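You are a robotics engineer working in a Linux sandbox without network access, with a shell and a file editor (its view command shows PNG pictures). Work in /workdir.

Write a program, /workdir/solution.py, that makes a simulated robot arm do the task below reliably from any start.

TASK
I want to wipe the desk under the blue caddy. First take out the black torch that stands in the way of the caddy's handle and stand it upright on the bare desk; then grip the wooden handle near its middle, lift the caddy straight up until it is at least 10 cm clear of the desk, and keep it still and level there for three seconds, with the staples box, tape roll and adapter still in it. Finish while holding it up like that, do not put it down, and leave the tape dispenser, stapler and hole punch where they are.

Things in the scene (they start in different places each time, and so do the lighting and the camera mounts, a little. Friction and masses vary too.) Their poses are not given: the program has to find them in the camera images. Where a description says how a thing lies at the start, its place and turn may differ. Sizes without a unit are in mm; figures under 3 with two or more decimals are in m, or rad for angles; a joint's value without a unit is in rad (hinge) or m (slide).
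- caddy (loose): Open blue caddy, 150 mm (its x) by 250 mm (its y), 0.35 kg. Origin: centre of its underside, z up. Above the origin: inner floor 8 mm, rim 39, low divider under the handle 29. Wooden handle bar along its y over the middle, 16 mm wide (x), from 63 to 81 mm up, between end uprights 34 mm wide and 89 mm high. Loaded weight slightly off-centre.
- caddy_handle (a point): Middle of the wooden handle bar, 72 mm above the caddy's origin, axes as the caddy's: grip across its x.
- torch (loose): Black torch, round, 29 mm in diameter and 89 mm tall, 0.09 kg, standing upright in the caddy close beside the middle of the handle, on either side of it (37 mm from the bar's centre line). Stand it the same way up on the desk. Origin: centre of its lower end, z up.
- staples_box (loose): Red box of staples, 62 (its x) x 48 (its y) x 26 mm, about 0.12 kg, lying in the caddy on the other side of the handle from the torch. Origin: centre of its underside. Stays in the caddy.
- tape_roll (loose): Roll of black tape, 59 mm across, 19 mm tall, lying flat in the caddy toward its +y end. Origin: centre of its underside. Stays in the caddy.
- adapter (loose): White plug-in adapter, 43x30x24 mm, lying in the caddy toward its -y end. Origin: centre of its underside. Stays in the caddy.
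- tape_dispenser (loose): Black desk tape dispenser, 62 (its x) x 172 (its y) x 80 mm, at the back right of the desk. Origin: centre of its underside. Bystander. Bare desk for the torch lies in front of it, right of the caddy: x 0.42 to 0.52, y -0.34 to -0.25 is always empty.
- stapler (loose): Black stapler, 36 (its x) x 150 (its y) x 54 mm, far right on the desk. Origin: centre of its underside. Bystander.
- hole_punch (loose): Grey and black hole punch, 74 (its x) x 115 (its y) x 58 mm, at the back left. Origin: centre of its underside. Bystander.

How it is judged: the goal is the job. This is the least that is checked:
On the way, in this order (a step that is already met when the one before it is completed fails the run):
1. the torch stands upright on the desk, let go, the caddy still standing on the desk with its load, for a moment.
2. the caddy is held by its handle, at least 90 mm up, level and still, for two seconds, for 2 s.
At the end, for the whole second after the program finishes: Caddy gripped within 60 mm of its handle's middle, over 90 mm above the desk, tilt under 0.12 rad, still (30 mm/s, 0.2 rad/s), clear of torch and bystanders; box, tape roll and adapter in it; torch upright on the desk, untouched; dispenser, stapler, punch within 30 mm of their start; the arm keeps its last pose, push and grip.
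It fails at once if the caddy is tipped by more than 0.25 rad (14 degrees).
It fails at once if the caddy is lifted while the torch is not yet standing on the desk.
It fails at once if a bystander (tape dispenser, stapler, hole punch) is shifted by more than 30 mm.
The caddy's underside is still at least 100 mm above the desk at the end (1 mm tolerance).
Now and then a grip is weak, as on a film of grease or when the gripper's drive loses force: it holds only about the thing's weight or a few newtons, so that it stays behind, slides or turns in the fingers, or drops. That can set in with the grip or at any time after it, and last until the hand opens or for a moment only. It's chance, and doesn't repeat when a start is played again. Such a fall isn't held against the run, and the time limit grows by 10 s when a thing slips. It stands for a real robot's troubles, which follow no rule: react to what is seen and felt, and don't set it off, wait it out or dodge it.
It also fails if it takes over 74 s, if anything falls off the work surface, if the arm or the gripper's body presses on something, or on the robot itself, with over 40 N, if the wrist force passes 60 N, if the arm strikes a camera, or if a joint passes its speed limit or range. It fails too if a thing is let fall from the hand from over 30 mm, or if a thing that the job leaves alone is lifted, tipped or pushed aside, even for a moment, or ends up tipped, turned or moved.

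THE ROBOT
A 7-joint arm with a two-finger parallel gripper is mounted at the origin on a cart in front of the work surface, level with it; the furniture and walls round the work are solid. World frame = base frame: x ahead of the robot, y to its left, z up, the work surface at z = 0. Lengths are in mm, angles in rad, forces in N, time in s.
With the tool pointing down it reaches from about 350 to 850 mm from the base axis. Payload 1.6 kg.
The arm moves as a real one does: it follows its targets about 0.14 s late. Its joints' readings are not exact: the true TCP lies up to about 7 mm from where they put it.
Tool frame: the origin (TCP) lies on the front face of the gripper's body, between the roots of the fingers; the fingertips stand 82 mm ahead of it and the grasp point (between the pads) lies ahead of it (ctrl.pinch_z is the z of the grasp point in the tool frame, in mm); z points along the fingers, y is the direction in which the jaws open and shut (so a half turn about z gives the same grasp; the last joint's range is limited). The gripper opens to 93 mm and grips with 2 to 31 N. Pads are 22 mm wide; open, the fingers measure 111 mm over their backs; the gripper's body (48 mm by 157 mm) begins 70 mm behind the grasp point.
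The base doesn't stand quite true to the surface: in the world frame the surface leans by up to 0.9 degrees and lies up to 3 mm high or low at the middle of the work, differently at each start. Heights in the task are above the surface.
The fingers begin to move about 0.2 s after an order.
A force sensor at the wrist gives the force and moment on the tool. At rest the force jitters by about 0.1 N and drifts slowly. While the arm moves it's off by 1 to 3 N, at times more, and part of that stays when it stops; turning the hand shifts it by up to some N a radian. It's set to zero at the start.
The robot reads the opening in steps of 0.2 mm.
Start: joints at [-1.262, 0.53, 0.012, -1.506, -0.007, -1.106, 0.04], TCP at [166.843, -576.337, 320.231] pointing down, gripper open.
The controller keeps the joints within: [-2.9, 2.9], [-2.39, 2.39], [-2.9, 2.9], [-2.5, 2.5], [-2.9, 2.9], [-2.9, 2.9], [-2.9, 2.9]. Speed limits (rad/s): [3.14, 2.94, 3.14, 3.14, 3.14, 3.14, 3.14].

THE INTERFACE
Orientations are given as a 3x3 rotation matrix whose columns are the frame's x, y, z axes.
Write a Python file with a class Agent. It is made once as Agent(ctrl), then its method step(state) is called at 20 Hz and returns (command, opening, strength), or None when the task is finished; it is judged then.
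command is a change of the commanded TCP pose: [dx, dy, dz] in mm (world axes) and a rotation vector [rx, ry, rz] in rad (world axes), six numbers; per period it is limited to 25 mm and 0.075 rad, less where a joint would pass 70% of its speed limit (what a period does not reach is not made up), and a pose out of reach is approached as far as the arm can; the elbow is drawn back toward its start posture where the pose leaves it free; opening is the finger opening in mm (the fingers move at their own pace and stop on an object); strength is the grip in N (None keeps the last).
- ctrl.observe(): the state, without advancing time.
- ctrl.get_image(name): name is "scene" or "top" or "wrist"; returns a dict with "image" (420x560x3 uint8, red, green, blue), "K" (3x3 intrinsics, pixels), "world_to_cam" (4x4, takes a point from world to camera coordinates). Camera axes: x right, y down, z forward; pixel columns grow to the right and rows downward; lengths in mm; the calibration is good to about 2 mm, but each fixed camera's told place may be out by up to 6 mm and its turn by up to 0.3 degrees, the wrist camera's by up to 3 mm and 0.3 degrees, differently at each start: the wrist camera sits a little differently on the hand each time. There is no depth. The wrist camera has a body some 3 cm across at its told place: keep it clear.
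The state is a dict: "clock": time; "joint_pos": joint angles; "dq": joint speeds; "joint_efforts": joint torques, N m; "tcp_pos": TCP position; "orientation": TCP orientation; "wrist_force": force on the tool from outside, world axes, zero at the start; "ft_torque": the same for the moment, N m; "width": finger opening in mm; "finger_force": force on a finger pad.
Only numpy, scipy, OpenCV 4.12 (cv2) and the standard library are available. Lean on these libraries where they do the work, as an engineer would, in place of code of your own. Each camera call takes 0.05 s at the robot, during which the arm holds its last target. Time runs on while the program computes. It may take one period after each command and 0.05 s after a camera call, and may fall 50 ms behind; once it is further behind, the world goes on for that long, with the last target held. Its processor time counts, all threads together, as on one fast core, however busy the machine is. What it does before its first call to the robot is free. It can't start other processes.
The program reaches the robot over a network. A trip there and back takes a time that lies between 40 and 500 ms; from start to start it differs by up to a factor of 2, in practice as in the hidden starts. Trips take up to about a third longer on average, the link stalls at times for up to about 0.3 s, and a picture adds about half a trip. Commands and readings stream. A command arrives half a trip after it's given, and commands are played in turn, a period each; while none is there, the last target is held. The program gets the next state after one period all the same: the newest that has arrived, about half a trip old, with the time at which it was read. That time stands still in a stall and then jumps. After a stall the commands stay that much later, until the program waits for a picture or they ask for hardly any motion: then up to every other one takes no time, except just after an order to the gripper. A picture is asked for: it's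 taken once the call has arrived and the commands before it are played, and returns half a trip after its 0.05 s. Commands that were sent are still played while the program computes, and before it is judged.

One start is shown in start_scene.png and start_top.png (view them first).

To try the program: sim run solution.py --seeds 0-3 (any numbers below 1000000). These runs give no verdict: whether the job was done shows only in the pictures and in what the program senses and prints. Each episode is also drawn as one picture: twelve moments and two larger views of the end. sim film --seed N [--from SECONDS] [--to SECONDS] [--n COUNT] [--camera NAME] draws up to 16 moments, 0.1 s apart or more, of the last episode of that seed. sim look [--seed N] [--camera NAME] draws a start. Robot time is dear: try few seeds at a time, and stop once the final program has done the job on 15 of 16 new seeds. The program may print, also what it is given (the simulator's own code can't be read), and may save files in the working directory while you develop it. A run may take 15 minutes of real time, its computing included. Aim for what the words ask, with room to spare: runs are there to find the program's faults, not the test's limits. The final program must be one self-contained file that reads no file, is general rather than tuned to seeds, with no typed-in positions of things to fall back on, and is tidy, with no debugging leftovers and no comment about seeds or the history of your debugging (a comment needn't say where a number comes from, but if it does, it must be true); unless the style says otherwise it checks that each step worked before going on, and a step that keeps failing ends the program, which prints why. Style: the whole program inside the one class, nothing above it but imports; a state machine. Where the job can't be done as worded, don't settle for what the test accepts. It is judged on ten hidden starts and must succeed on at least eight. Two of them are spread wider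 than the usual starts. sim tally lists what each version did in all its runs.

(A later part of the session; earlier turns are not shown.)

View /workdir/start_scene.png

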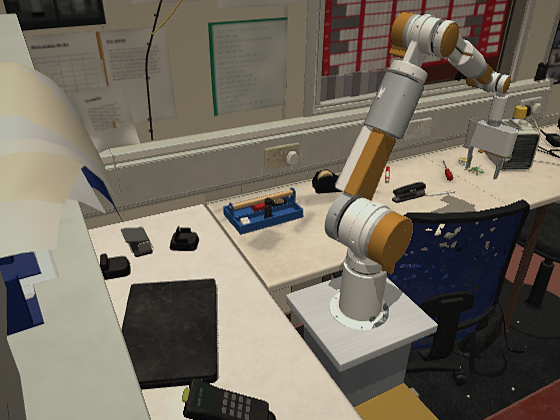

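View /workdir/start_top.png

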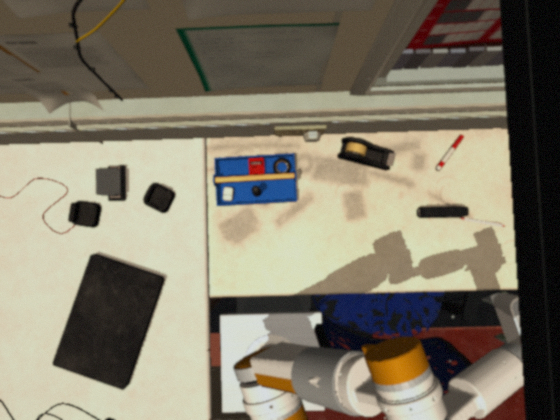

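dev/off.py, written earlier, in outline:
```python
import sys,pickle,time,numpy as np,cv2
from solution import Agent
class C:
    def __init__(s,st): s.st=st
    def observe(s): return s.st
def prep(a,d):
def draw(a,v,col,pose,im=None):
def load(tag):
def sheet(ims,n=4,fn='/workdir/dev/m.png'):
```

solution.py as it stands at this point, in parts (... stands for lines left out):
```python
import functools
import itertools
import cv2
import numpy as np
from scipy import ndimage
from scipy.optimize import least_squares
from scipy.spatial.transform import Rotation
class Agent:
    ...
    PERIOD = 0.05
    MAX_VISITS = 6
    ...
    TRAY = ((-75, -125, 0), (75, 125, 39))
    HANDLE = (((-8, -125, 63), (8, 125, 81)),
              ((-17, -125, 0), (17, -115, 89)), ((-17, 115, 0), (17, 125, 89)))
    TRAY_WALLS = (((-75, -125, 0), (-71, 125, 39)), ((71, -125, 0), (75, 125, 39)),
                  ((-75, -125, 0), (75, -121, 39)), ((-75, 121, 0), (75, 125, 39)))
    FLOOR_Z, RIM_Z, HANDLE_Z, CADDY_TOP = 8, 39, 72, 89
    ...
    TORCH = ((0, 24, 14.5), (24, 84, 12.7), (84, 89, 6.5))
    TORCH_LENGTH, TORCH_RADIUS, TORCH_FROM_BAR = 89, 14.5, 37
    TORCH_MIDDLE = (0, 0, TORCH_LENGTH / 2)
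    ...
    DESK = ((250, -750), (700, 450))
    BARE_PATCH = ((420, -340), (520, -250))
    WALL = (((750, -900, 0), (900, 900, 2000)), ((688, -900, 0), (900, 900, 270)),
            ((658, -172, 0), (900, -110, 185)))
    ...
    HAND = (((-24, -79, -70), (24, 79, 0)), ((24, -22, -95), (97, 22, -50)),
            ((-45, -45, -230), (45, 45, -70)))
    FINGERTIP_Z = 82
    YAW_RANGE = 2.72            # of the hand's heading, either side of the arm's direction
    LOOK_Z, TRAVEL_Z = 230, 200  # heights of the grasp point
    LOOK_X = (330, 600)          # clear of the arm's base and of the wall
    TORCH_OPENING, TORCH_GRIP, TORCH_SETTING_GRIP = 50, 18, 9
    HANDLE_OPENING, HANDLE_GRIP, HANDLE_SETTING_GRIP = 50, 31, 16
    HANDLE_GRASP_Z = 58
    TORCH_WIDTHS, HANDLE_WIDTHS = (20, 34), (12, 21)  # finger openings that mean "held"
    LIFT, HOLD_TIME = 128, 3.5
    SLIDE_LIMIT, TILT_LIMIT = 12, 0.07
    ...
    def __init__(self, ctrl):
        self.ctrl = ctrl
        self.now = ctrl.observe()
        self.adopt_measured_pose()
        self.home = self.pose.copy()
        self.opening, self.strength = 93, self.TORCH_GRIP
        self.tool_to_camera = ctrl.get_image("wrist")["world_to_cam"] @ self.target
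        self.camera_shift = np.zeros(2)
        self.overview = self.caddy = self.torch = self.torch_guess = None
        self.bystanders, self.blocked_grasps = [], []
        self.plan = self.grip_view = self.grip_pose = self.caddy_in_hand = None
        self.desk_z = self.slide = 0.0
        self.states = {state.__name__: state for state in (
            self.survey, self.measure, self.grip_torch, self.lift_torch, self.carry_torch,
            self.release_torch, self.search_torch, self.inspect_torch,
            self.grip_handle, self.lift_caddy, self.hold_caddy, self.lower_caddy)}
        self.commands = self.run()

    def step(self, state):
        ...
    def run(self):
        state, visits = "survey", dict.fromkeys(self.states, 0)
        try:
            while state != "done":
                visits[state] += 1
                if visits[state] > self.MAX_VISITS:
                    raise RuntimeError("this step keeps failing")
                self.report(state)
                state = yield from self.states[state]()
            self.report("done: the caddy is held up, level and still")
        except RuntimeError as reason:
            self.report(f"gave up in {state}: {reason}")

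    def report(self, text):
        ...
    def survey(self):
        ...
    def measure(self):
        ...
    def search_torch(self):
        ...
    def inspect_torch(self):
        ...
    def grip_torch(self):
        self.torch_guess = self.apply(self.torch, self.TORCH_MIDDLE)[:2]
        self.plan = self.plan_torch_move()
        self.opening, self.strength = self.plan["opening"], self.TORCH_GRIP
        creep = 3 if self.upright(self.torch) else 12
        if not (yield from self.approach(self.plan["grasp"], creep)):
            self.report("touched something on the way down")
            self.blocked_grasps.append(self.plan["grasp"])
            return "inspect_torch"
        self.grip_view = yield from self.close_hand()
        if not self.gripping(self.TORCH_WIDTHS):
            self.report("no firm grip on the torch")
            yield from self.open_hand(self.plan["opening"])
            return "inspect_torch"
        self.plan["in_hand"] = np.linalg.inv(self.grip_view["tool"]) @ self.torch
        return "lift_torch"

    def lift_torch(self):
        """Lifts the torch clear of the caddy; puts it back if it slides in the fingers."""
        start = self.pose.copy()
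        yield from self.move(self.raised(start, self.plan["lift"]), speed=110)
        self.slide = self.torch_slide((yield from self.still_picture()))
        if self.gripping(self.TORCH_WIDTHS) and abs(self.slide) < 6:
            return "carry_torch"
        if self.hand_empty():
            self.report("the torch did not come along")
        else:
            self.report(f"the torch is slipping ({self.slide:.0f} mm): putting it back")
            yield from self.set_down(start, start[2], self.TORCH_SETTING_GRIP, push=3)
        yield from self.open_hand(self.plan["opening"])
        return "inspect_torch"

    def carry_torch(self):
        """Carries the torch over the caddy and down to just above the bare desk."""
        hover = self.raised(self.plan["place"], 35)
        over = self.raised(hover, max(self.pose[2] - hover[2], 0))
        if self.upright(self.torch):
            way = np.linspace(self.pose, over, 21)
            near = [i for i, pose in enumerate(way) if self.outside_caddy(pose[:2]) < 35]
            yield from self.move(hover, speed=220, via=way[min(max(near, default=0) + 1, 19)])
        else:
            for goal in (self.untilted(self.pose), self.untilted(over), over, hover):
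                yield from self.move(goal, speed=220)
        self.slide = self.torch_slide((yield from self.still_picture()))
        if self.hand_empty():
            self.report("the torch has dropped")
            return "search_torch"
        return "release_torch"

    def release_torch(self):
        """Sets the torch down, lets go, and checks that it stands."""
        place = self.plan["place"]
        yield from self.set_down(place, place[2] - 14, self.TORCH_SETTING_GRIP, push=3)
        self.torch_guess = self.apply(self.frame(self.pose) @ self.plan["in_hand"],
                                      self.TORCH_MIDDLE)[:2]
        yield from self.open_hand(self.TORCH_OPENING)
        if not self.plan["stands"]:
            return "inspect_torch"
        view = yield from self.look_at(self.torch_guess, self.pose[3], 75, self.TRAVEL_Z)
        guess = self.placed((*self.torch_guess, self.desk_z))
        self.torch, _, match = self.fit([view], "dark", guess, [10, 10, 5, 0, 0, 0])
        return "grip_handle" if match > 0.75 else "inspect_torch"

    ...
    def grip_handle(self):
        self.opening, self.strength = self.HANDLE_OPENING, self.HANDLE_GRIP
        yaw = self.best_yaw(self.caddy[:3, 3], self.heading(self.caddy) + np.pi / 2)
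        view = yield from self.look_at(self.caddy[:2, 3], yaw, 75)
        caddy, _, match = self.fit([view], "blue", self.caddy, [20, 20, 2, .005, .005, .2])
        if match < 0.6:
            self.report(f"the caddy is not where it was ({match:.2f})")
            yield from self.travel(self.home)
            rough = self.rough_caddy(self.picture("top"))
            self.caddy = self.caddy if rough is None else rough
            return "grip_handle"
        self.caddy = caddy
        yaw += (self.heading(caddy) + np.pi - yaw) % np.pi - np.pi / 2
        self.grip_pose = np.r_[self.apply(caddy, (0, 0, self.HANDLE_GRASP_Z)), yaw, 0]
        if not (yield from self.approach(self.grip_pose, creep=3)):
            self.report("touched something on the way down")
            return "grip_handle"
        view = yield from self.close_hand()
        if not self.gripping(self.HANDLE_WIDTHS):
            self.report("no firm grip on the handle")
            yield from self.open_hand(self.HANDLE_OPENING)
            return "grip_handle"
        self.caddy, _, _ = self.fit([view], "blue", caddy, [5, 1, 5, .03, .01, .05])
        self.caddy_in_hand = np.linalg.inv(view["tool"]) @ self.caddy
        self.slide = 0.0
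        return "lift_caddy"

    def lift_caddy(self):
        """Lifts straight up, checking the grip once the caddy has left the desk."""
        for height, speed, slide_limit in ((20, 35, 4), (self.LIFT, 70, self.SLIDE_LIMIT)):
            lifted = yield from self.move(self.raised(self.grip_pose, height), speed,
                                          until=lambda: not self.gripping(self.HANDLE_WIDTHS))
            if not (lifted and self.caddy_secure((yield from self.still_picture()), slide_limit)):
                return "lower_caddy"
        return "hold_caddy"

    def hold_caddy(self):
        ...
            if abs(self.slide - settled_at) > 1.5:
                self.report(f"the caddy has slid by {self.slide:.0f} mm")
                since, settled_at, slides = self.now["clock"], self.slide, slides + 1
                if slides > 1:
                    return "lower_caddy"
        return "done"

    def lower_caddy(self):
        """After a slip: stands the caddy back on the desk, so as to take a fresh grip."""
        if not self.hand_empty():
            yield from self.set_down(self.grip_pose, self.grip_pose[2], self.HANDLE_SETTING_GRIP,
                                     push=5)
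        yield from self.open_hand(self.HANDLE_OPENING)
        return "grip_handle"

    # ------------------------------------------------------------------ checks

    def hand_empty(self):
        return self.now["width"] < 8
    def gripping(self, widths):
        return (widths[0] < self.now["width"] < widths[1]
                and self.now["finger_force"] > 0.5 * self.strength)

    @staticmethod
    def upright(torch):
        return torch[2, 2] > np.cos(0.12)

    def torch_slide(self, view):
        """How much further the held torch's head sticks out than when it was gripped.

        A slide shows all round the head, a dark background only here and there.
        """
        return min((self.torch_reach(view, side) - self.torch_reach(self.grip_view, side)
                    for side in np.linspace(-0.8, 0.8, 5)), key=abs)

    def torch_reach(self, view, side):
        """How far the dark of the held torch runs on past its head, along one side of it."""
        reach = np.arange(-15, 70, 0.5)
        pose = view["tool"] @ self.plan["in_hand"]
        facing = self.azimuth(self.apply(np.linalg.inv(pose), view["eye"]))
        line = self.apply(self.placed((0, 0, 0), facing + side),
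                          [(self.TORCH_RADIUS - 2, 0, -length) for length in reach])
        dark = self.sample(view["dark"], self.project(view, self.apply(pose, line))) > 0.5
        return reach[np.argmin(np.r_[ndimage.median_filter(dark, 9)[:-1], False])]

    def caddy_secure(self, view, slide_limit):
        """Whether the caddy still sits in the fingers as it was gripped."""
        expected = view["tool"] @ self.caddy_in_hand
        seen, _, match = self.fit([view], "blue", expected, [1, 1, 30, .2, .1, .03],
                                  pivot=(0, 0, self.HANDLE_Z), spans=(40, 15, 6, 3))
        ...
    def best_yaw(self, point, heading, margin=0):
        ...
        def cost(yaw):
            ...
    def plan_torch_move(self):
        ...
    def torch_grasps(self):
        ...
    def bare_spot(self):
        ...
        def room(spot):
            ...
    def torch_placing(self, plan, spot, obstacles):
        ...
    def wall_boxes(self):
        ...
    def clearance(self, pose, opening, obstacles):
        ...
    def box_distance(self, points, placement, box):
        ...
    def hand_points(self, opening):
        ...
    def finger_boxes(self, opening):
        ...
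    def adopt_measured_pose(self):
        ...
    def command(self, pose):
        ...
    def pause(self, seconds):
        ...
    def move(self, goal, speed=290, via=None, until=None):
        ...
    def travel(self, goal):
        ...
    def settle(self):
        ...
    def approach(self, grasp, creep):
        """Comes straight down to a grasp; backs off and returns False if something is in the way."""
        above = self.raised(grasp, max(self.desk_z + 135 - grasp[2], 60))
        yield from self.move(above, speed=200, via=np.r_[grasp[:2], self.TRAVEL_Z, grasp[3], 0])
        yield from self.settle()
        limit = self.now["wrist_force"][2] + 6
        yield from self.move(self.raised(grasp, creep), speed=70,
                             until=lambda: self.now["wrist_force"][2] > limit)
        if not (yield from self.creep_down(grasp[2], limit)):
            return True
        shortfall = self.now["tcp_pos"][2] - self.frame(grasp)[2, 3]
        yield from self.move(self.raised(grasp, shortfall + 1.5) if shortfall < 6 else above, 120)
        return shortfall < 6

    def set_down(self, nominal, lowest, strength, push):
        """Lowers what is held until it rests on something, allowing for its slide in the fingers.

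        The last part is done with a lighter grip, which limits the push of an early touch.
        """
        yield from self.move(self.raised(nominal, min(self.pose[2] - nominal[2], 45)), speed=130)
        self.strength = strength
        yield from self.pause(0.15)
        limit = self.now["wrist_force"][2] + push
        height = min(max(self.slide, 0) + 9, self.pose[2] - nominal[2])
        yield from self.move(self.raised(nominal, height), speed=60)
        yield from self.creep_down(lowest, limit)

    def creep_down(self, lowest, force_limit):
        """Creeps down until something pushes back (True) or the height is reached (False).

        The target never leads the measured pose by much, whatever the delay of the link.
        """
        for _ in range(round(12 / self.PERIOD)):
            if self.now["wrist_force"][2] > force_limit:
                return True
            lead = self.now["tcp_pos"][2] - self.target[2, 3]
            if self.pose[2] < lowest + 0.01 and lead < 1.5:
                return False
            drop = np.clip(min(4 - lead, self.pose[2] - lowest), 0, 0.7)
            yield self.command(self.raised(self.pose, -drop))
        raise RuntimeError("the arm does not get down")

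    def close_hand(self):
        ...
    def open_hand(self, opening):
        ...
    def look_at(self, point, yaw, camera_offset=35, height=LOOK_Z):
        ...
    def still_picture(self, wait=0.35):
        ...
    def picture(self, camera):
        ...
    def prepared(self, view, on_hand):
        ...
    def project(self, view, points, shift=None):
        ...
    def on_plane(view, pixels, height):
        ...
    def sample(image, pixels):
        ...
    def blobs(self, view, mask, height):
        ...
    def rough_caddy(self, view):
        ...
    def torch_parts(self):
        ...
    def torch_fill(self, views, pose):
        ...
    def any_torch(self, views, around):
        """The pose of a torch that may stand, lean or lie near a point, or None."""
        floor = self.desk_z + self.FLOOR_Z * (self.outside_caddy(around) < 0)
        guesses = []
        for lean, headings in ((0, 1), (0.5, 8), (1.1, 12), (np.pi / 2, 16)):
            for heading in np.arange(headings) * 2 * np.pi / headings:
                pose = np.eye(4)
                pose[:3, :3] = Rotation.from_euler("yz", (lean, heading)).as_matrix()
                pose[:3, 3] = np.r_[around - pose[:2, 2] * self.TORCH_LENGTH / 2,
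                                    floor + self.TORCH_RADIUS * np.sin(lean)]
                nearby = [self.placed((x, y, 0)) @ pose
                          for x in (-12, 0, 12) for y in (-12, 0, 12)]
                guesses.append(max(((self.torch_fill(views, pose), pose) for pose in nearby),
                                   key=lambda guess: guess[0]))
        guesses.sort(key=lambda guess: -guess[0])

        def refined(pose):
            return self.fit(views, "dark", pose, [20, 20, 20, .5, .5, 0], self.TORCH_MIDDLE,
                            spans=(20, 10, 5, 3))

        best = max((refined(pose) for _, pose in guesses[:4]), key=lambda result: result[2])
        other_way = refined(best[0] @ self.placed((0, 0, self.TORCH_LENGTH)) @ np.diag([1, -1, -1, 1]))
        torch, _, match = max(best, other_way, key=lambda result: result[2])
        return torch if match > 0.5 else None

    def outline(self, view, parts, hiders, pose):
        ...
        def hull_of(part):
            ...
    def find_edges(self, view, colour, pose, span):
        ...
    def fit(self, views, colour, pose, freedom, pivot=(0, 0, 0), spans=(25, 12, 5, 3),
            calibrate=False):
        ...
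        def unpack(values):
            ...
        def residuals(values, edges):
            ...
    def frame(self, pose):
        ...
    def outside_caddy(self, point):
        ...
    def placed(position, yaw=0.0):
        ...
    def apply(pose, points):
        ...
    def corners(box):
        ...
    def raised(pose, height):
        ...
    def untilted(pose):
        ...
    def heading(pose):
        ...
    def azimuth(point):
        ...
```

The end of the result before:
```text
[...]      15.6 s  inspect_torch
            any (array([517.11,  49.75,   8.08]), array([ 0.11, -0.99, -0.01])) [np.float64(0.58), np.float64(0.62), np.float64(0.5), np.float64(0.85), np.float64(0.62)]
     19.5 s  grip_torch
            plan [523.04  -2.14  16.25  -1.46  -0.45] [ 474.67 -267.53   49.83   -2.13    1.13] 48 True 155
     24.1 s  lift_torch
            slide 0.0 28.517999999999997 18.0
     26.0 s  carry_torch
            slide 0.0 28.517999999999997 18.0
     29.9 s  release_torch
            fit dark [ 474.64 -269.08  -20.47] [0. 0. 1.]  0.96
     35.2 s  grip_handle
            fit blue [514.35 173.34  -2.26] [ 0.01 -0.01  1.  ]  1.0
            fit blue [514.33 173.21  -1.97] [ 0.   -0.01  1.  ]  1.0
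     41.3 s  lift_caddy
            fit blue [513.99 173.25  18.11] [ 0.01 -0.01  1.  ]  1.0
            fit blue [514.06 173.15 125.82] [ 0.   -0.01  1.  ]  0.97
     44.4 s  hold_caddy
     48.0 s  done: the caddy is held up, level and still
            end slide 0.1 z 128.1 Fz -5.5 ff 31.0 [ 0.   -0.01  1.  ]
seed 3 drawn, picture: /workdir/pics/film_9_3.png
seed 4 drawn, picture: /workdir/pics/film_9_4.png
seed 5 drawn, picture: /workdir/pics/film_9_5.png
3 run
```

```bash
cd /workdir/dev; cat > a.py <<'E'
from off import *
ims=[]
a,V,l,f=load('14372717')
for i in (3,4,7,8):
    ims.append((255*(V[i]['image'][...,::-1]/255.)**.7).astype(np.uint8))
for i in (3,4,7,8):
    ims.append(cv2.cvtColor((V[i]['dark']*255).astype(np.uint8),cv2.COLOR_GRAY2BGR))
plog(l,20,22.5,2)
for t in ['14372674','14372669']:
    a,V,l,f=load(t)
    print([(i,v['cur']) for i,v in enumerate(V)][:16])
    T=max([x for x in f if x[3]=='inspect_torch' and x[1]=='dark'],key=lambda x:x[2][2])[2][0]
    ims+= [V[6]['image'][...,::-1],cv2.resize(draw(a,V[7],'dark',T),(560,420)),cv2.resize(draw(a,V[8],'dark',T),(560,420))]+[V[i]['image'][...,::-1] for i in (9,10,11,12,13)]
    if t=='14372674': plog(l,8,10.6,2); plog(l,28,32.5,3)
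sheet(ims)
E
python3 a.py
```

View /workdir/dev/m.png

View /workdir/pics/film_9_5.png

```text
20.02 grip_torch cmd 80.1 meas 106.1 [ 0.7  4.3 -0.2] [ 0.13 -0.    0.01] 50 50.1 0.0
20.12 grip_torch cmd 70.7 meas 95.9 [ 0.   4.6 -0.1] [ 0.14 -0.    0.01] 50 50.1 0.0
20.23 grip_torch cmd 62.7 meas 85.7 [0.9 4.7 0.1] [ 0.14 -0.01  0.01] 50 50.1 0.0
20.32 grip_torch cmd 56.7 meas 75.9 [ 0.4  4.1 -0. ] [ 0.14 -0.01  0.01] 50 50.1 0.0
20.43 grip_torch cmd 53.5 meas 67.2 [ 0.7  4.  -0.2] [ 0.15 -0.01  0.01] 50 50.1 0.0
20.52 grip_torch cmd 53.0 meas 60.2 [ 0.2  4.2 -0.1] [ 0.14 -0.    0.01] 50 50.1 0.0
20.62 grip_torch cmd 52.3 meas 55.5 [ 0.1  4.3 -0. ] [0.14 0.01 0.02] 50 50.1 0.0
20.73 grip_torch cmd 50.9 meas 53.7 [-0.1  4.4 -0. ] [0.14 0.01 0.02] 50 50.1 0.0
20.82 grip_torch cmd 50.0 meas 53.5 [0.1 4.3 0.2] [ 0.14 -0.    0.01] 50 50.1 0.0
20.93 grip_torch cmd 50.0 meas 52.9 [-0.1  4.3  0.2] [ 0.14 -0.    0.02] 50 50.1 0.0
21.02 grip_torch cmd 50.0 meas 51.5 [-0.6  4.6  0. ] [0.14 0.01 0.02] 0 50.1 0.0
21.12 grip_torch cmd 50.0 meas 50.6 [-0.5  4.6  0.2] [0.15 0.01 0.02] 0 50.1 0.0
21.23 grip_torch cmd 50.0 meas 50.5 [-0.2  4.4  0.4] [0.14 0.01 0.02] 0 50.1 0.0
21.32 grip_torch cmd 50.0 meas 50.3 [-0.2  4.3  0.3] [0.14 0.02 0.02] 0 47.9 0.0
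21.43 grip_torch cmd 50.0 meas 50.2 [-0.6  4.1  1.5] [0.09 0.05 0.01] 0 28.5 18.0
21.52 grip_torch cmd 50.0 meas 50.2 [-0.1  4.4  0.5] [ 0.13 -0.01  0.02] 0 28.5 18.0
21.62 grip_torch cmd 50.0 meas 50.3 [-0.2  4.5  0. ] [ 0.13 -0.01  0.01] 0 28.7 13.5
21.73 grip_torch cmd 50.0 meas 50.3 [-0.2  4.5  0.1] [0.13 0.   0.02] 0 28.9 2.0
21.82 grip_torch cmd 50.0 meas 50.4 [-0.1  4.5  0.1] [0.14 0.   0.01] 50 28.9 1.9
22.08 grip_torch cmd 50.0 meas 50.5 [-0.3  4.6  0.3] [0.14 0.02 0.01] 50 28.9 1.9
22.18 grip_torch cmd 50.0 meas 50.5 [-0.2  4.8  0.3] [0.15 0.01 0.01] 50 28.9 1.9
22.28 grip_torch cmd 50.0 meas 50.5 [-0.1  4.7  0.2] [ 0.15 -0.    0.02] 50 31.0 0.0
22.38 grip_torch cmd 50.0 meas 50.6 [0.1 4.6 0.5] [0.15 0.   0.01] 50 46.8 0.0
22.48 inspect_torch cmd 55.4 meas 50.6 [-0.1  4.7  0.4] [0.14 0.   0.02] 50 49.7 0.0
[(0, 'survey'), (1, 'measure'), (2, 'measure'), (3, 'grip_torch'), (4, 'lift_torch'), (5, 'carry_torch'), (6, 'search_torch'), (7, 'inspect_torch'), (8, 'inspect_torch'), (9, 'grip_torch'), (10, 'lift_torch'), (11, 'carry_torch'), (12, 'release_torch'), (13, 'grip_handle'), (14, 'grip_handle'), (15, 'lift_caddy')]
8.01 grip_torch cmd 53.5 meas 53.9 [ 0.2 -0.6 -0.4] [-0.01 -0.   -0.  ] 0 50.1 0.0
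8.11 grip_torch cmd 53.5 meas 53.4 [ 0.3 -0.6 -0.1] [0.   0.   0.01] 0 50.1 0.0
8.21 grip_torch cmd 53.5 meas 53.4 [ 0.1 -0.7 -0.4] [-0.    0.01  0.  ] 0 50.1 0.0
8.31 grip_torch cmd 53.5 meas 53.3 [ 0.1 -0.6 -0.3] [-0. -0.  0.] 0 49.7 0.0
8.41 grip_torch cmd 53.5 meas 53.2 [-0.3 -0.6  1.2] [0.01 0.34 0.01] 0 29.3 1.5
8.51 grip_torch cmd 53.5 meas 53.3 [ 0.2 -0.8 -0.9] [-0.01 -0.02 -0.  ] 0 28.5 18.0
8.61 grip_torch cmd 53.5 meas 53.3 [ 0.3 -0.6 -1.4] [-0.01 -0.01  0.01] 0 28.5 18.0
8.71 grip_torch cmd 53.5 meas 53.3 [ 0.3 -0.5 -1.4] [-0.   -0.01  0.  ] 0 28.5 18.0
8.98 lift_torch cmd 56.5 meas 53.6 [ 0.3 -0.5 -1.3] [0.   0.   0.01] 0 28.5 18.0
9.08 lift_torch cmd 64.5 meas 53.6 [ 0.2 -0.3 -1.4] [ 0. -0.  0.] 0 28.5 18.0
9.18 lift_torch cmd 76.3 meas 54.5 [ 0.4 -0.6 -1.7] [-0.01 -0.01  0.01] 0 28.5 18.0
9.28 lift_torch cmd 90.7 meas 59.2 [-0.1 -0.6 -1.7] [-0.    0.01  0.01] 0 28.5 18.0
9.38 lift_torch cmd 106.3 meas 69.2 [-0.3 -0.6 -1.9] [ 0.   -0.01  0.  ] 0 28.5 18.0
9.48 lift_torch cmd 121.9 meas 83.2 [ 0.3 -1.1 -0.8] [-0.01 -0.01  0.  ] 0 28.5 18.0
9.58 lift_torch cmd 136.2 meas 98.7 [-0.1 -0.8 -0.7] [-0.01 -0.    0.  ] 0 28.5 18.0
9.68 lift_torch cmd 148.0 meas 114.5 [ 0.1 -0.9 -0.8] [ 0. -0. -0.] 0 28.5 18.0
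9.78 lift_torch cmd 156.0 meas 129.7 [-0.  -0.3 -1.1] [ 0. -0.  0.] 0 28.5 18.0
9.88 lift_torch cmd 159.0 meas 143.1 [ 0.6 -0.9 -0.5] [-0.01 -0.    0.01] 0 28.5 18.0
9.98 lift_torch cmd 159.0 meas 152.8 [ 0.3 -0.9 -1.3] [-0.   -0.01 -0.  ] 0 28.5 18.0
10.08 lift_torch cmd 159.0 meas 158.0 [ 0.3 -0.3 -1.3] [ 0.   -0.    0.01] 0 28.5 18.0
10.18 lift_torch cmd 159.0 meas 158.9 [ 0.2 -0.6 -1.4] [-0.01  0.01  0.  ] 0 28.5 18.0
10.28 carry_torch cmd 159.0 meas 158.9 [ 0.2 -0.9 -1.2] [-0.01  0.    0.  ] 0 28.5 18.0
10.55 carry_torch cmd 159.0 meas 158.8 [ 0.  -0.5 -1.5] [-0.  0.  0.] 0 28.5 18.0
28.29 release_torch cmd 93.1 meas 93.3 [ 0.4 -1.8 -1.7] [ 0.55 -0.35  0.02] 0 28.7 9.0
28.44 release_torch cmd 86.0 meas 93.2 [ 0.6 -1.8 -1.9] [ 0.54 -0.34  0.03] 0 28.7 9.0
28.59 release_torch cmd 76.1 meas 91.6 [ 0.5 -1.5 -1.8] [ 0.53 -0.35  0.03] 0 28.7 9.0
28.74 release_torch cmd 75.1 meas 83.4 [ 0.4 -1.7 -1.9] [ 0.54 -0.35  0.03] 0 28.7 9.0
28.89 release_torch cmd 73.7 meas 75.1 [ 0.4 -1.3 -2.4] [ 0.57 -0.36  0.02] 0 28.7 9.0
29.04 release_torch cmd 71.6 meas 74.3 [ 0.4 -1.6 -1.6] [ 0.54 -0.35  0.03] 0 28.7 9.0
29.19 release_torch cmd 69.5 meas 73.2 [ 0.2 -1.3 -1.9] [ 0.54 -0.35  0.02] 0 28.7 9.0
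29.34 release_torch cmd 67.4 meas 70.9 [ 0.3 -1.9 -1.6] [ 0.54 -0.34  0.02] 0 28.7 9.0
29.49 release_torch cmd 65.3 meas 68.8 [ 0.4 -1.3 -1.7] [ 0.54 -0.34  0.03] 0 28.7 9.0
29.64 release_torch cmd 63.2 meas 66.7 [ 0.5 -1.4 -2. ] [ 0.54 -0.34  0.02] 0 28.7 9.0
29.79 release_torch cmd 61.1 meas 64.7 [ 0.4 -1.3 -1.9] [ 0.54 -0.35  0.02] 0 28.7 9.0
29.94 release_torch cmd 59.0 meas 62.7 [ 0.7 -1.6 -1.4] [ 0.54 -0.34  0.03] 0 28.7 9.0
30.09 release_torch cmd 56.9 meas 60.8 [ 0.5 -1.7 -1.4] [ 0.53 -0.34  0.02] 0 28.7 9.0
30.24 release_torch cmd 54.8 meas 58.7 [ 0.4 -1.6 -1.4] [ 0.54 -0.35  0.02] 0 28.7 9.0
30.39 release_torch cmd 52.7 meas 56.3 [ 0.4 -1.8 -2. ] [ 0.54 -0.35  0.03] 0 28.7 9.0
30.54 release_torch cmd 51.3 meas 55.2 [ 0.2 -1.7  2.7] [-0.06  0.08 -0.02] 50 28.7 9.0
30.69 release_torch cmd 51.3 meas 54.7 [-0.2 -1.7  8. ] [-0.72  0.53 -0.05] 50 28.7 9.0
30.84 release_torch cmd 51.3 meas 53.3 [ 0.2 -2.2 -0.1] [ 0.36 -0.24  0.04] 50 30.8 0.0
30.99 release_torch cmd 52.7 meas 50.2 [ 0.3 -1.4 -0.8] [ 0.43 -0.27  0.02] 50 48.9 0.0
31.14 release_torch cmd 70.3 meas 51.1 [ 0.4 -1.7 -0.9] [ 0.43 -0.27  0.03] 50 49.9 0.0
31.29 release_torch cmd 100.2 meas 56.7 [ 0.5 -1.3 -1.7] [ 0.45 -0.29  0.03] 50 50.1 0.0
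31.44 release_torch cmd 131.8 meas 78.5 [ 1.2 -1.7 -1.5] [ 0.45 -0.28  0.03] 50 50.1 0.0
31.59 release_torch cmd 154.7 meas 110.7 [ 0.7 -1.5 -0.7] [ 0.42 -0.27  0.03] 50 50.1 0.0
31.74 release_torch cmd 160.0 meas 140.7 [ 0.8 -1.8 -0.7] [ 0.4  -0.26  0.03] 50 50.1 0.0
31.89 release_torch cmd 160.0 meas 158.1 [ 0.5 -1.7 -1. ] [ 0.39 -0.24  0.02] 50 50.1 0.0
32.04 release_torch cmd 160.0 meas 158.7 [ 0.3 -1.7 -1.2] [ 0.44 -0.28  0.03] 50 50.1 0.0
32.19 release_torch cmd 160.0 meas 156.8 [ 0.1 -1.2 -1.2] [ 0.4  -0.26  0.02] 50 50.1 0.0
32.34 release_torch cmd 160.0 meas 157.8 [ 0.6 -1.6 -0.8] [ 0.33 -0.22  0.02] 50 50.1 0.0
32.49 release_torch cmd 160.0 meas 158.8 [ 0.8 -2.1 -0.8] [ 0.25 -0.17  0.02] 50 50.1 0.0
[(0, 'survey'), (1, 'measure'), (2, 'measure'), (3, 'grip_torch'), (4, 'lift_torch'), (5, 'carry_torch'), (6, 'search_torch'), (7, 'inspect_torch'), (8, 'inspect_torch'), (9, 'grip_torch'), (10, 'lift_torch'), (11, 'carry_torch'), (12, 'release_torch'), (13, 'grip_handle'), (14, 'grip_handle'), (15, 'lift_caddy')]
```

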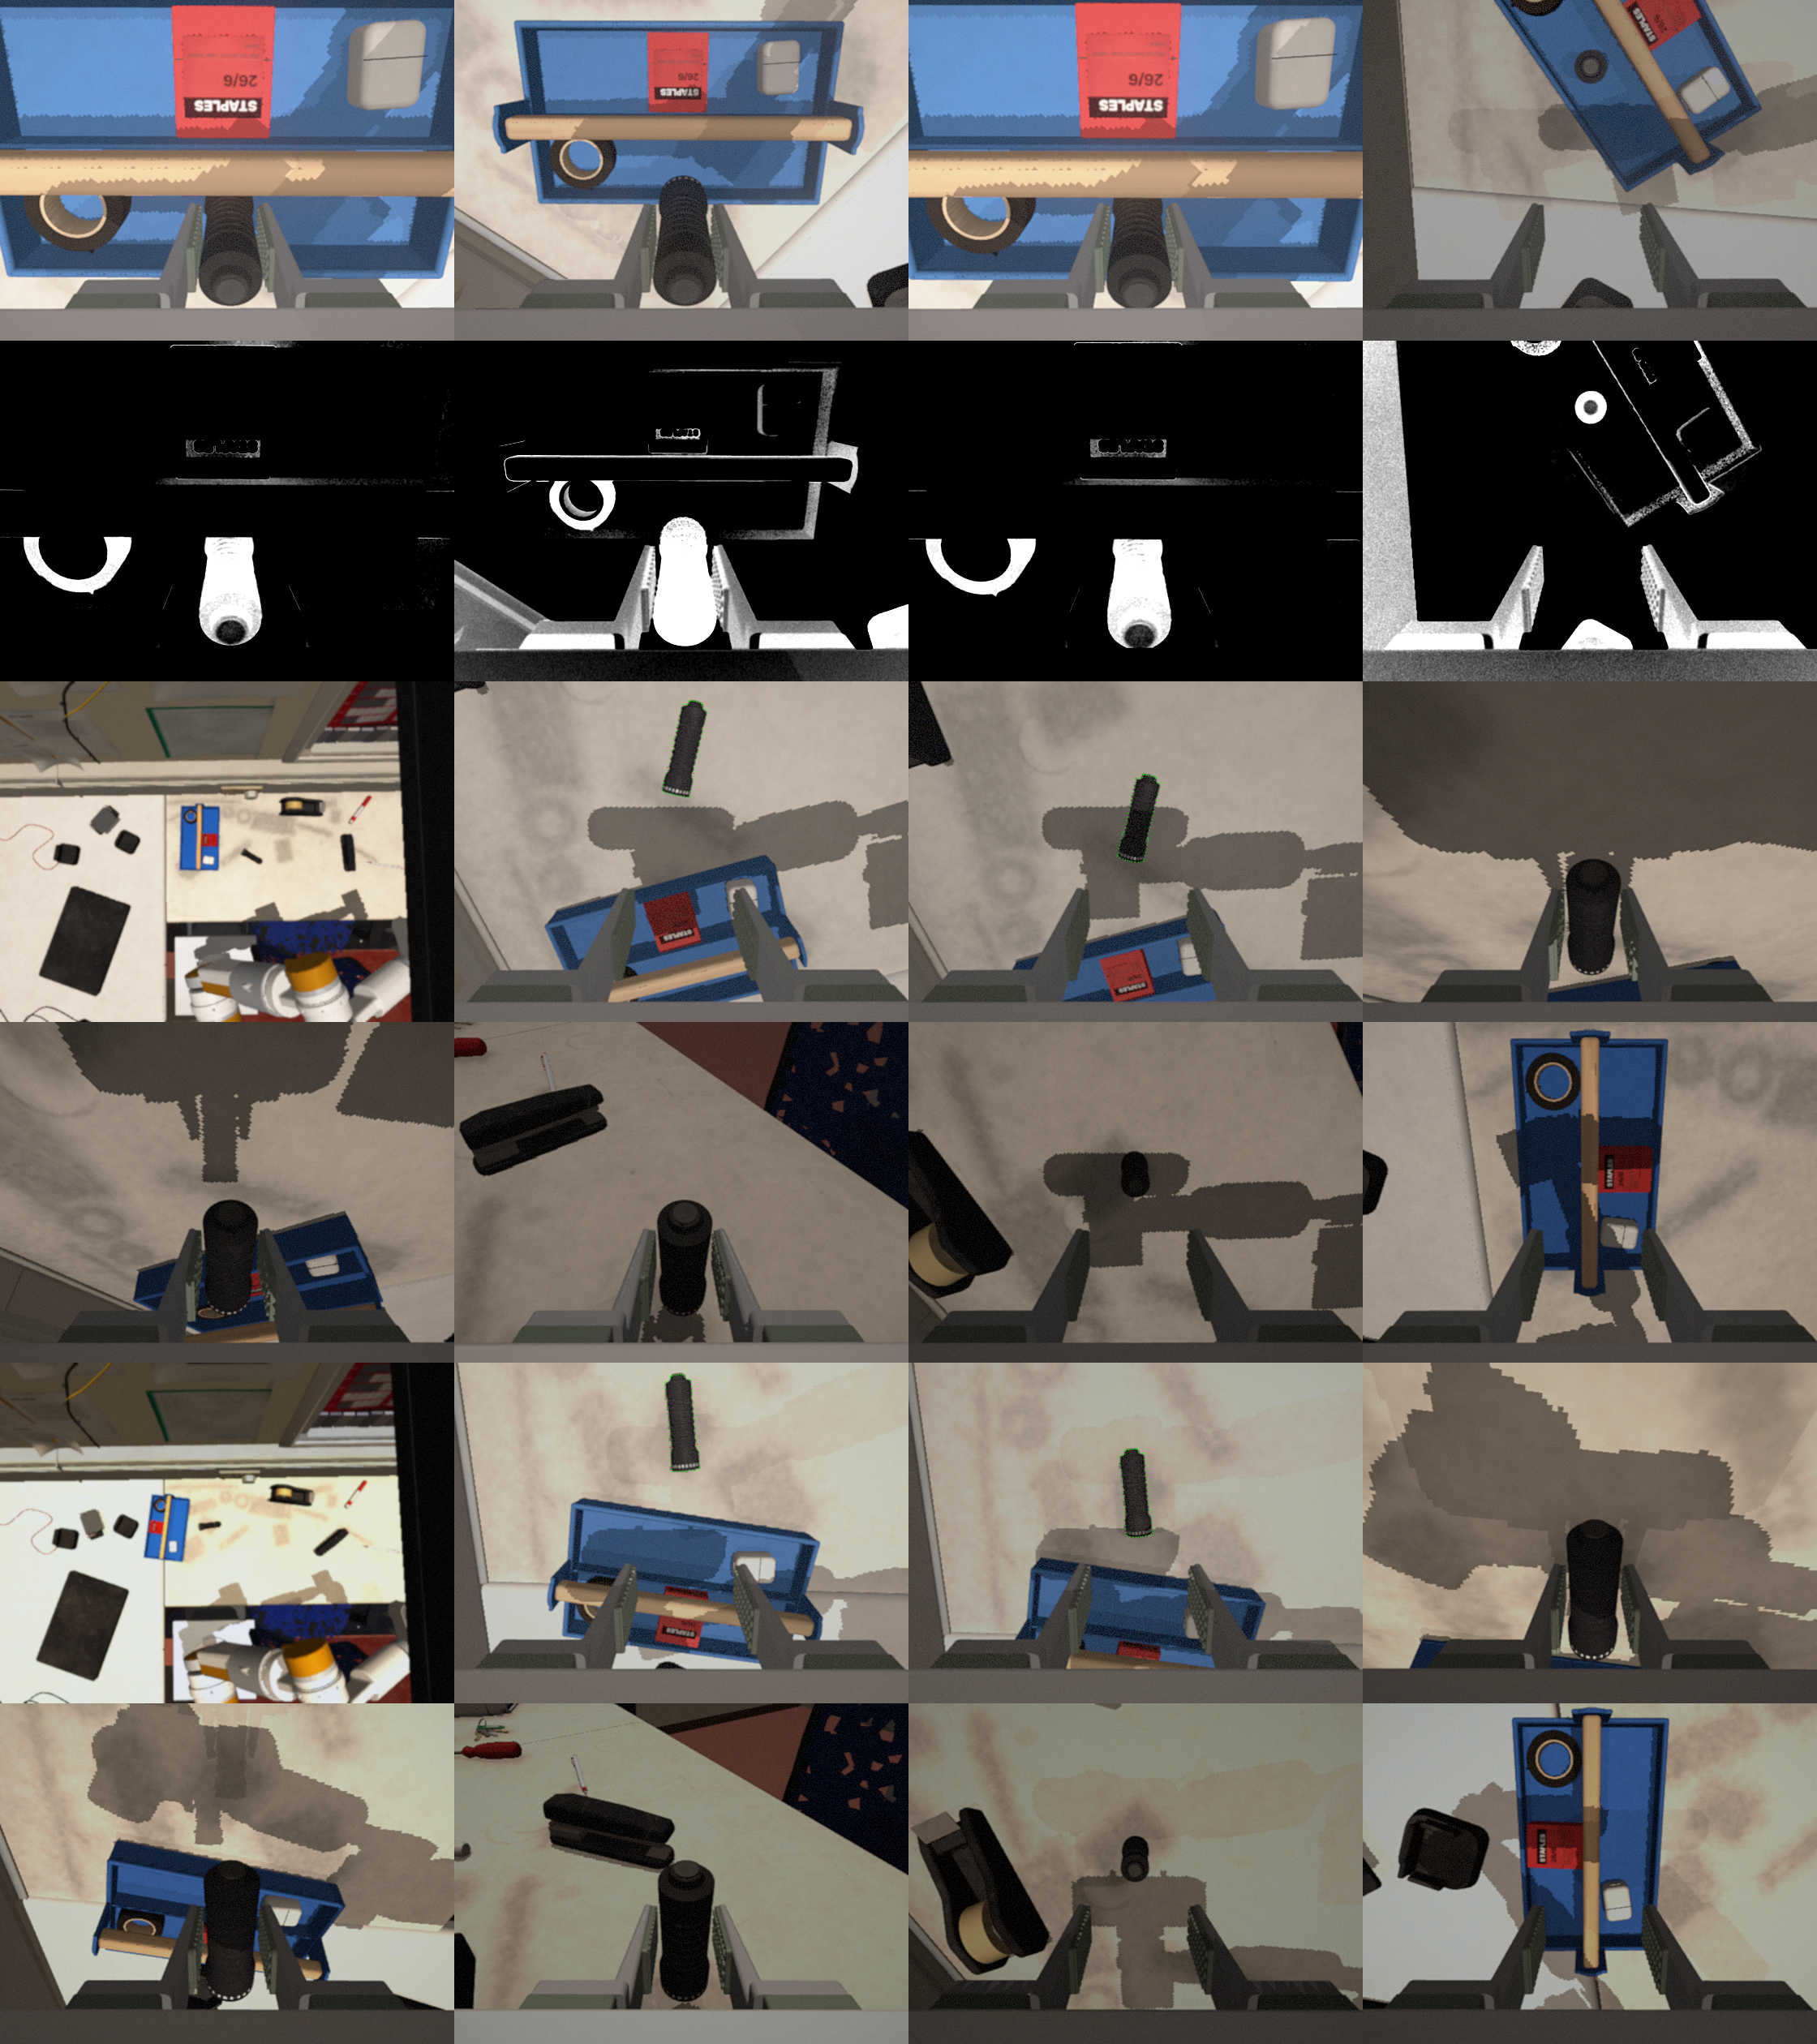

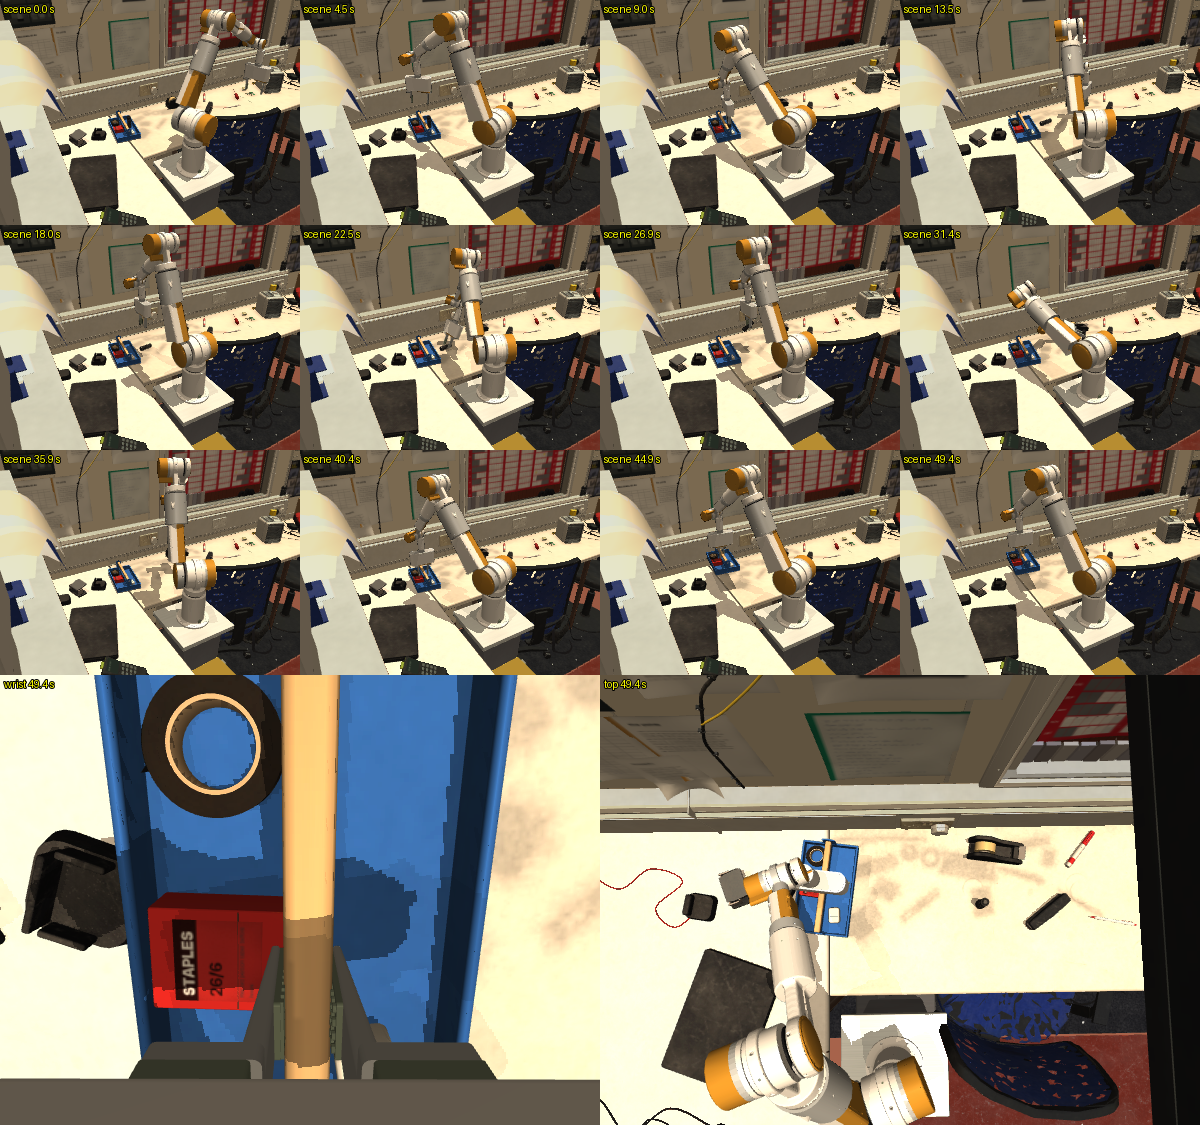

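```bash
cd /workdir; python3 - <<'E'
s=open('solution.py').read()
exec(open('/dev/stdin').read()) if 0 else None
open('dev/ed.py','w').write('''import re
s=open('/workdir/solution.py').read()
def rep(a,b):
    global s
    assert s.count(a)==1,(s.count(a),a)
    s=s.replace(a,b)
def func(name,new):
    global s
    i=s.index('    def '+name+'(')
    m=re.search(r'\\n\\n    (def |@|# -)',s[i:]); j=i+m.start()
    s=s[:i]+new.strip('\\n')+s[j:] if new else s[:i]+s[j+2:]
def save(): open('/workdir/solution.py','w').write(s)
''')
E
cd dev; python3 - <<'E'
from ed import *
func('torch_slide','''
    def torch_slide(self, view):
        """How much further the held torch's head sticks out than it should.

        It follows the dark along a few lines down the torch's side: a slide shows on all of
        them, a dark background only on some.
        """
        pose = view["tool"] @ self.plan["in_hand"]
        facing = self.azimuth(self.apply(np.linalg.inv(pose), view["eye"]))
        reach = np.arange(-20, 60, 0.5)
        line = [(self.TORCH_RADIUS, 0, -length) for length in reach]
        slides = []
        for side in np.linspace(-0.7, 0.7, 5):
            points = self.apply(pose @ self.placed((0, 0, 0), facing + side), line)
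            dark = self.sample(view["dark"], self.project(view, points)) > 0.5
            slides.append(reach[np.argmin(np.r_[ndimage.median_filter(dark, 9)[:-1], False])])
        return min(slides, key=abs)
''')
func('torch_reach','')
rep('self.plan = self.grip_view = self.grip_pose','self.plan = self.grip_pose')
rep('self.grip_view = yield from self.close_hand()','view = yield from self.close_hand()')
rep('self.grip_view["tool"]','view["tool"]')
func('lift_torch','''
    def lift_torch(self):
        """Lifts the torch clear of the caddy; puts it back if it is not held firmly."""
        start, standing = self.pose.copy(), self.upright(self.torch)
        yield from self.move(self.raised(start, self.plan["lift"]), speed=110)
        view = yield from self.still_picture()
        self.slide = self.torch_slide(view) if standing else 0.0
        tolerated = 11 if self.visits["lift_torch"] < 3 else 25
        if self.gripping(self.TORCH_WIDTHS) and abs(self.slide) < tolerated:
            yield from self.move(self.raised(self.pose, self.slide * (self.slide > 6)), speed=110)
            return "carry_torch"
        self.report(f"the torch has slipped: {self.slide:.0f} mm, "
                    f"grip {self.now['finger_force']:.0f} N")
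        yield from self.set_down(start, self.TORCH_SETTING_GRIP, overlap=53 if standing else 24)
        yield from self.open_hand(self.plan["opening"])
        return "inspect_torch"
''')
rep('''        state, visits = "survey", dict.fromkeys(self.states, 0)
''','''        state = "survey"
''')
rep('''                visits[state] += 1
                if visits[state] >''','''                self.visits[state] += 1
                if self.visits[state] >''')
rep('''        self.commands = self.run()''','''        self.visits = dict.fromkeys(self.states, 0)
        self.commands = self.run()''')
rep('''        hover = self.raised(self.plan["place"], 35)
''','''        hover = self.raised(self.plan["place"], 35 if self.upright(self.torch) else 22)
''')
rep('''        place = self.plan["place"]
        yield from self.set_down(place, place[2] - 14, self.TORCH_SETTING_GRIP, push=3)
''','''        yield from self.set_down(self.plan["place"], self.TORCH_SETTING_GRIP, beyond=14)
''')
func('lower_caddy','''
    def lower_caddy(self):
        """After a slip: stands the caddy back on the desk, so as to take a fresh grip."""
        yield from self.set_down(self.grip_pose, self.HANDLE_SETTING_GRIP, overlap=35, push=5)
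        yield from self.open_hand(self.HANDLE_OPENING)
        return "grip_handle"
''')
func('set_down','''
    def set_down(self, nominal, strength, overlap=53, beyond=0, push=3):
        """Lowers what is held until it rests, to `beyond` below its nominal pose at most.

        The fingers reach `overlap` below its top. Had it dropped out, they would land on it at
        that height, so they creep past there. The lighter grip limits the push of a touch.
        """
        def height():
            return self.pose[2] - nominal[2]

        if self.hand_empty():
            return
        limit = self.now["wrist_force"][2] + push
        if height() > overlap - 8:
            yield from self.move(self.raised(nominal, min(height(), overlap + 6)), speed=130)
            yield from self.settle()
            limit = self.now["wrist_force"][2] + push
            if (yield from self.creep_down(
                    nominal[2] + overlap - 8,
                    lambda: self.hand_empty() or self.now["wrist_force"][2] > limit + 3)):
                return
        self.strength = strength
        yield from self.pause(0.15)
        yield from self.move(self.raised(nominal, min(height(), max(self.slide, 0) + 9)), speed=60)
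        yield from self.creep_down(nominal[2] - beyond, lambda: self.now["wrist_force"][2] > limit)
''')
rep('''        limit = self.now["wrist_force"][2] + push
        if height() > overlap - 8:
            yield from self.move(self.raised(nominal, min(height(), overlap + 6)), speed=130)
            yield from self.settle()
            limit = self.now["wrist_force"][2] + push
            if (yield from self.creep_down(
                    nominal[2] + overlap - 8,
                    lambda: self.hand_empty() or self.now["wrist_force"][2] > limit + 3)):
                return
''','''        yield from self.move(self.raised(nominal, min(height(), overlap + 6)), speed=130)
        yield from self.settle()
        limit = self.now["wrist_force"][2] + push

        def landed():
            return self.hand_empty() or self.now["wrist_force"][2] > limit

        if height() > overlap - 8 and (yield from self.creep_down(nominal[2] + overlap - 8, landed)):
            return
''')
rep('lambda: self.now["wrist_force"][2] > limit)\n\n    def creep','landed)\n\n    def creep')
rep('''    def creep_down(self, lowest, force_limit):
        """Creeps down until something pushes back (True) or the height is reached (False).
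''','''    def creep_down(self, lowest, until):
        """Creeps down until a condition holds (True) or the height is reached (False).
''')
rep('if self.now["wrist_force"][2] > force_limit:','if until():')
rep('''        yield from self.move(self.raised(grasp, creep), speed=70,
                             until=lambda: self.now["wrist_force"][2] > limit)
        if not (yield from self.creep_down(grasp[2], limit)):''','''
        def touching():
            return self.now["wrist_force"][2] > limit

        yield from self.move(self.raised(grasp, creep), speed=70, until=touching)
        if not (yield from self.creep_down(grasp[2], touching)):''')
rep('''        return torch if match > 0.5 else None
''','''        if self.upright(torch):
            torch, _, match = self.fit(views, "dark", self.placed((*torch[:2, 3], floor)),
                                       [10, 10, 0, 0, 0, 0])
        return torch if match > 0.5 else None
''')
save()
E
cat > a.py <<'E'
from off import *
import itertools
D=[]
for t in ['14372674','14372669']:
    a,V,l,f=load(t)
    T=max([x for x in f if x[3]=='inspect_torch' and x[1]=='dark'],key=lambda x:x[2][2])[2][0]
    D.append((a,V[7:9],T))
res=[]
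for h1,r1,r2,h2,r3 in itertools.product((12,18,24),(14,14.5),(11.8,12.2,12.7),(83,85),(6.5,7.5)):
    Agent.TORCH=((0,h1,r1),(h1,h2,r2),(h2,89,r3))
    o=[a.fit(v,'dark',T,[20,20,20,.5,.5,0],(0,0,44.5),spans=(4,3)) for a,v,T in D]
    res.append((np.mean([x[2] for x in o]),Agent.TORCH,[(round(a.apply(x[0],(0,0,44))[2]-a.desk_z,1),round(x[0][2,2],3)) for x,(a,_,_) in zip(o,D)]))
for r in sorted(res)[::-1][:5]: print(r)
Agent.TORCH=max(res)[1]
ims=[]
for a,v,T in D:
  for w in v:
    P=a.fit(v,'dark',T,[20,20,20,.5,.5,0],(0,0,44.5),spans=(4,3))[0]
    u=(a.project(w,a.apply(P,(0,0,45)))*2).astype(int); im=cv2.copyMakeBorder(draw(a,w,'dark',P),150,150,150,150,0)
    ims.append(cv2.resize(im[u[1]:u[1]+300,u[0]+50:u[0]+250],None,fx=2,fy=2))
sheet(ims)
for t in ['14162751','14162750','14162721','14372674','14372669','14372717']:
    a,V,l,f=load(t); a.plan=dict(in_hand=np.linalg.inv(V[3]['tool'])@f[1][2][0]); print(t,[a.torch_slide(V[i]) for i in (3,4,5)])
E
python3 a.py
```

View /workdir/dev/m.png

```text
(np.float64(0.9404434406555082), ((0, 18, 14), (18, 83, 12.2), (83, 89, 6.5)), [(np.float64(13.6), np.float64(-0.077)), (np.float64(12.5), np.float64(-0.013))])
(np.float64(0.9364325044064696), ((0, 18, 14), (18, 83, 12.2), (83, 89, 7.5)), [(np.float64(13.0), np.float64(-0.094)), (np.float64(12.1), np.float64(-0.026))])
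(np.float64(0.9340185656251644), ((0, 18, 14.5), (18, 83, 12.2), (83, 89, 6.5)), [(np.float64(12.9), np.float64(-0.064)), (np.float64(11.8), np.float64(0.0))])
(np.float64(0.9296533640154039), ((0, 18, 14.5), (18, 83, 12.2), (83, 89, 7.5)), [(np.float64(12.2), np.float64(-0.078)), (np.float64(11.6), np.float64(-0.011))])
(np.float64(0.9111908792827944), ((0, 18, 14.5), (18, 83, 12.7), (83, 89, 7.5)), [(np.float64(11.4), np.float64(-0.079)), (np.float64(10.5), np.float64(-0.026))])
14162751 [np.float64(0.5), np.float64(0.5), np.float64(2.5)]
14162750 [np.float64(-1.0), np.float64(0.0), np.float64(0.5)]
14162721 [np.float64(-0.5), np.float64(-0.5), np.float64(-0.5)]
14372674 [np.float64(-5.0), np.float64(0.0), np.float64(-2.0)]
14372669 [np.float64(-2.5), np.float64(-2.0), np.float64(-20.0)]
14372717 [np.float64(-20.0), np.float64(-1.0), np.float64(-20.0)]
```

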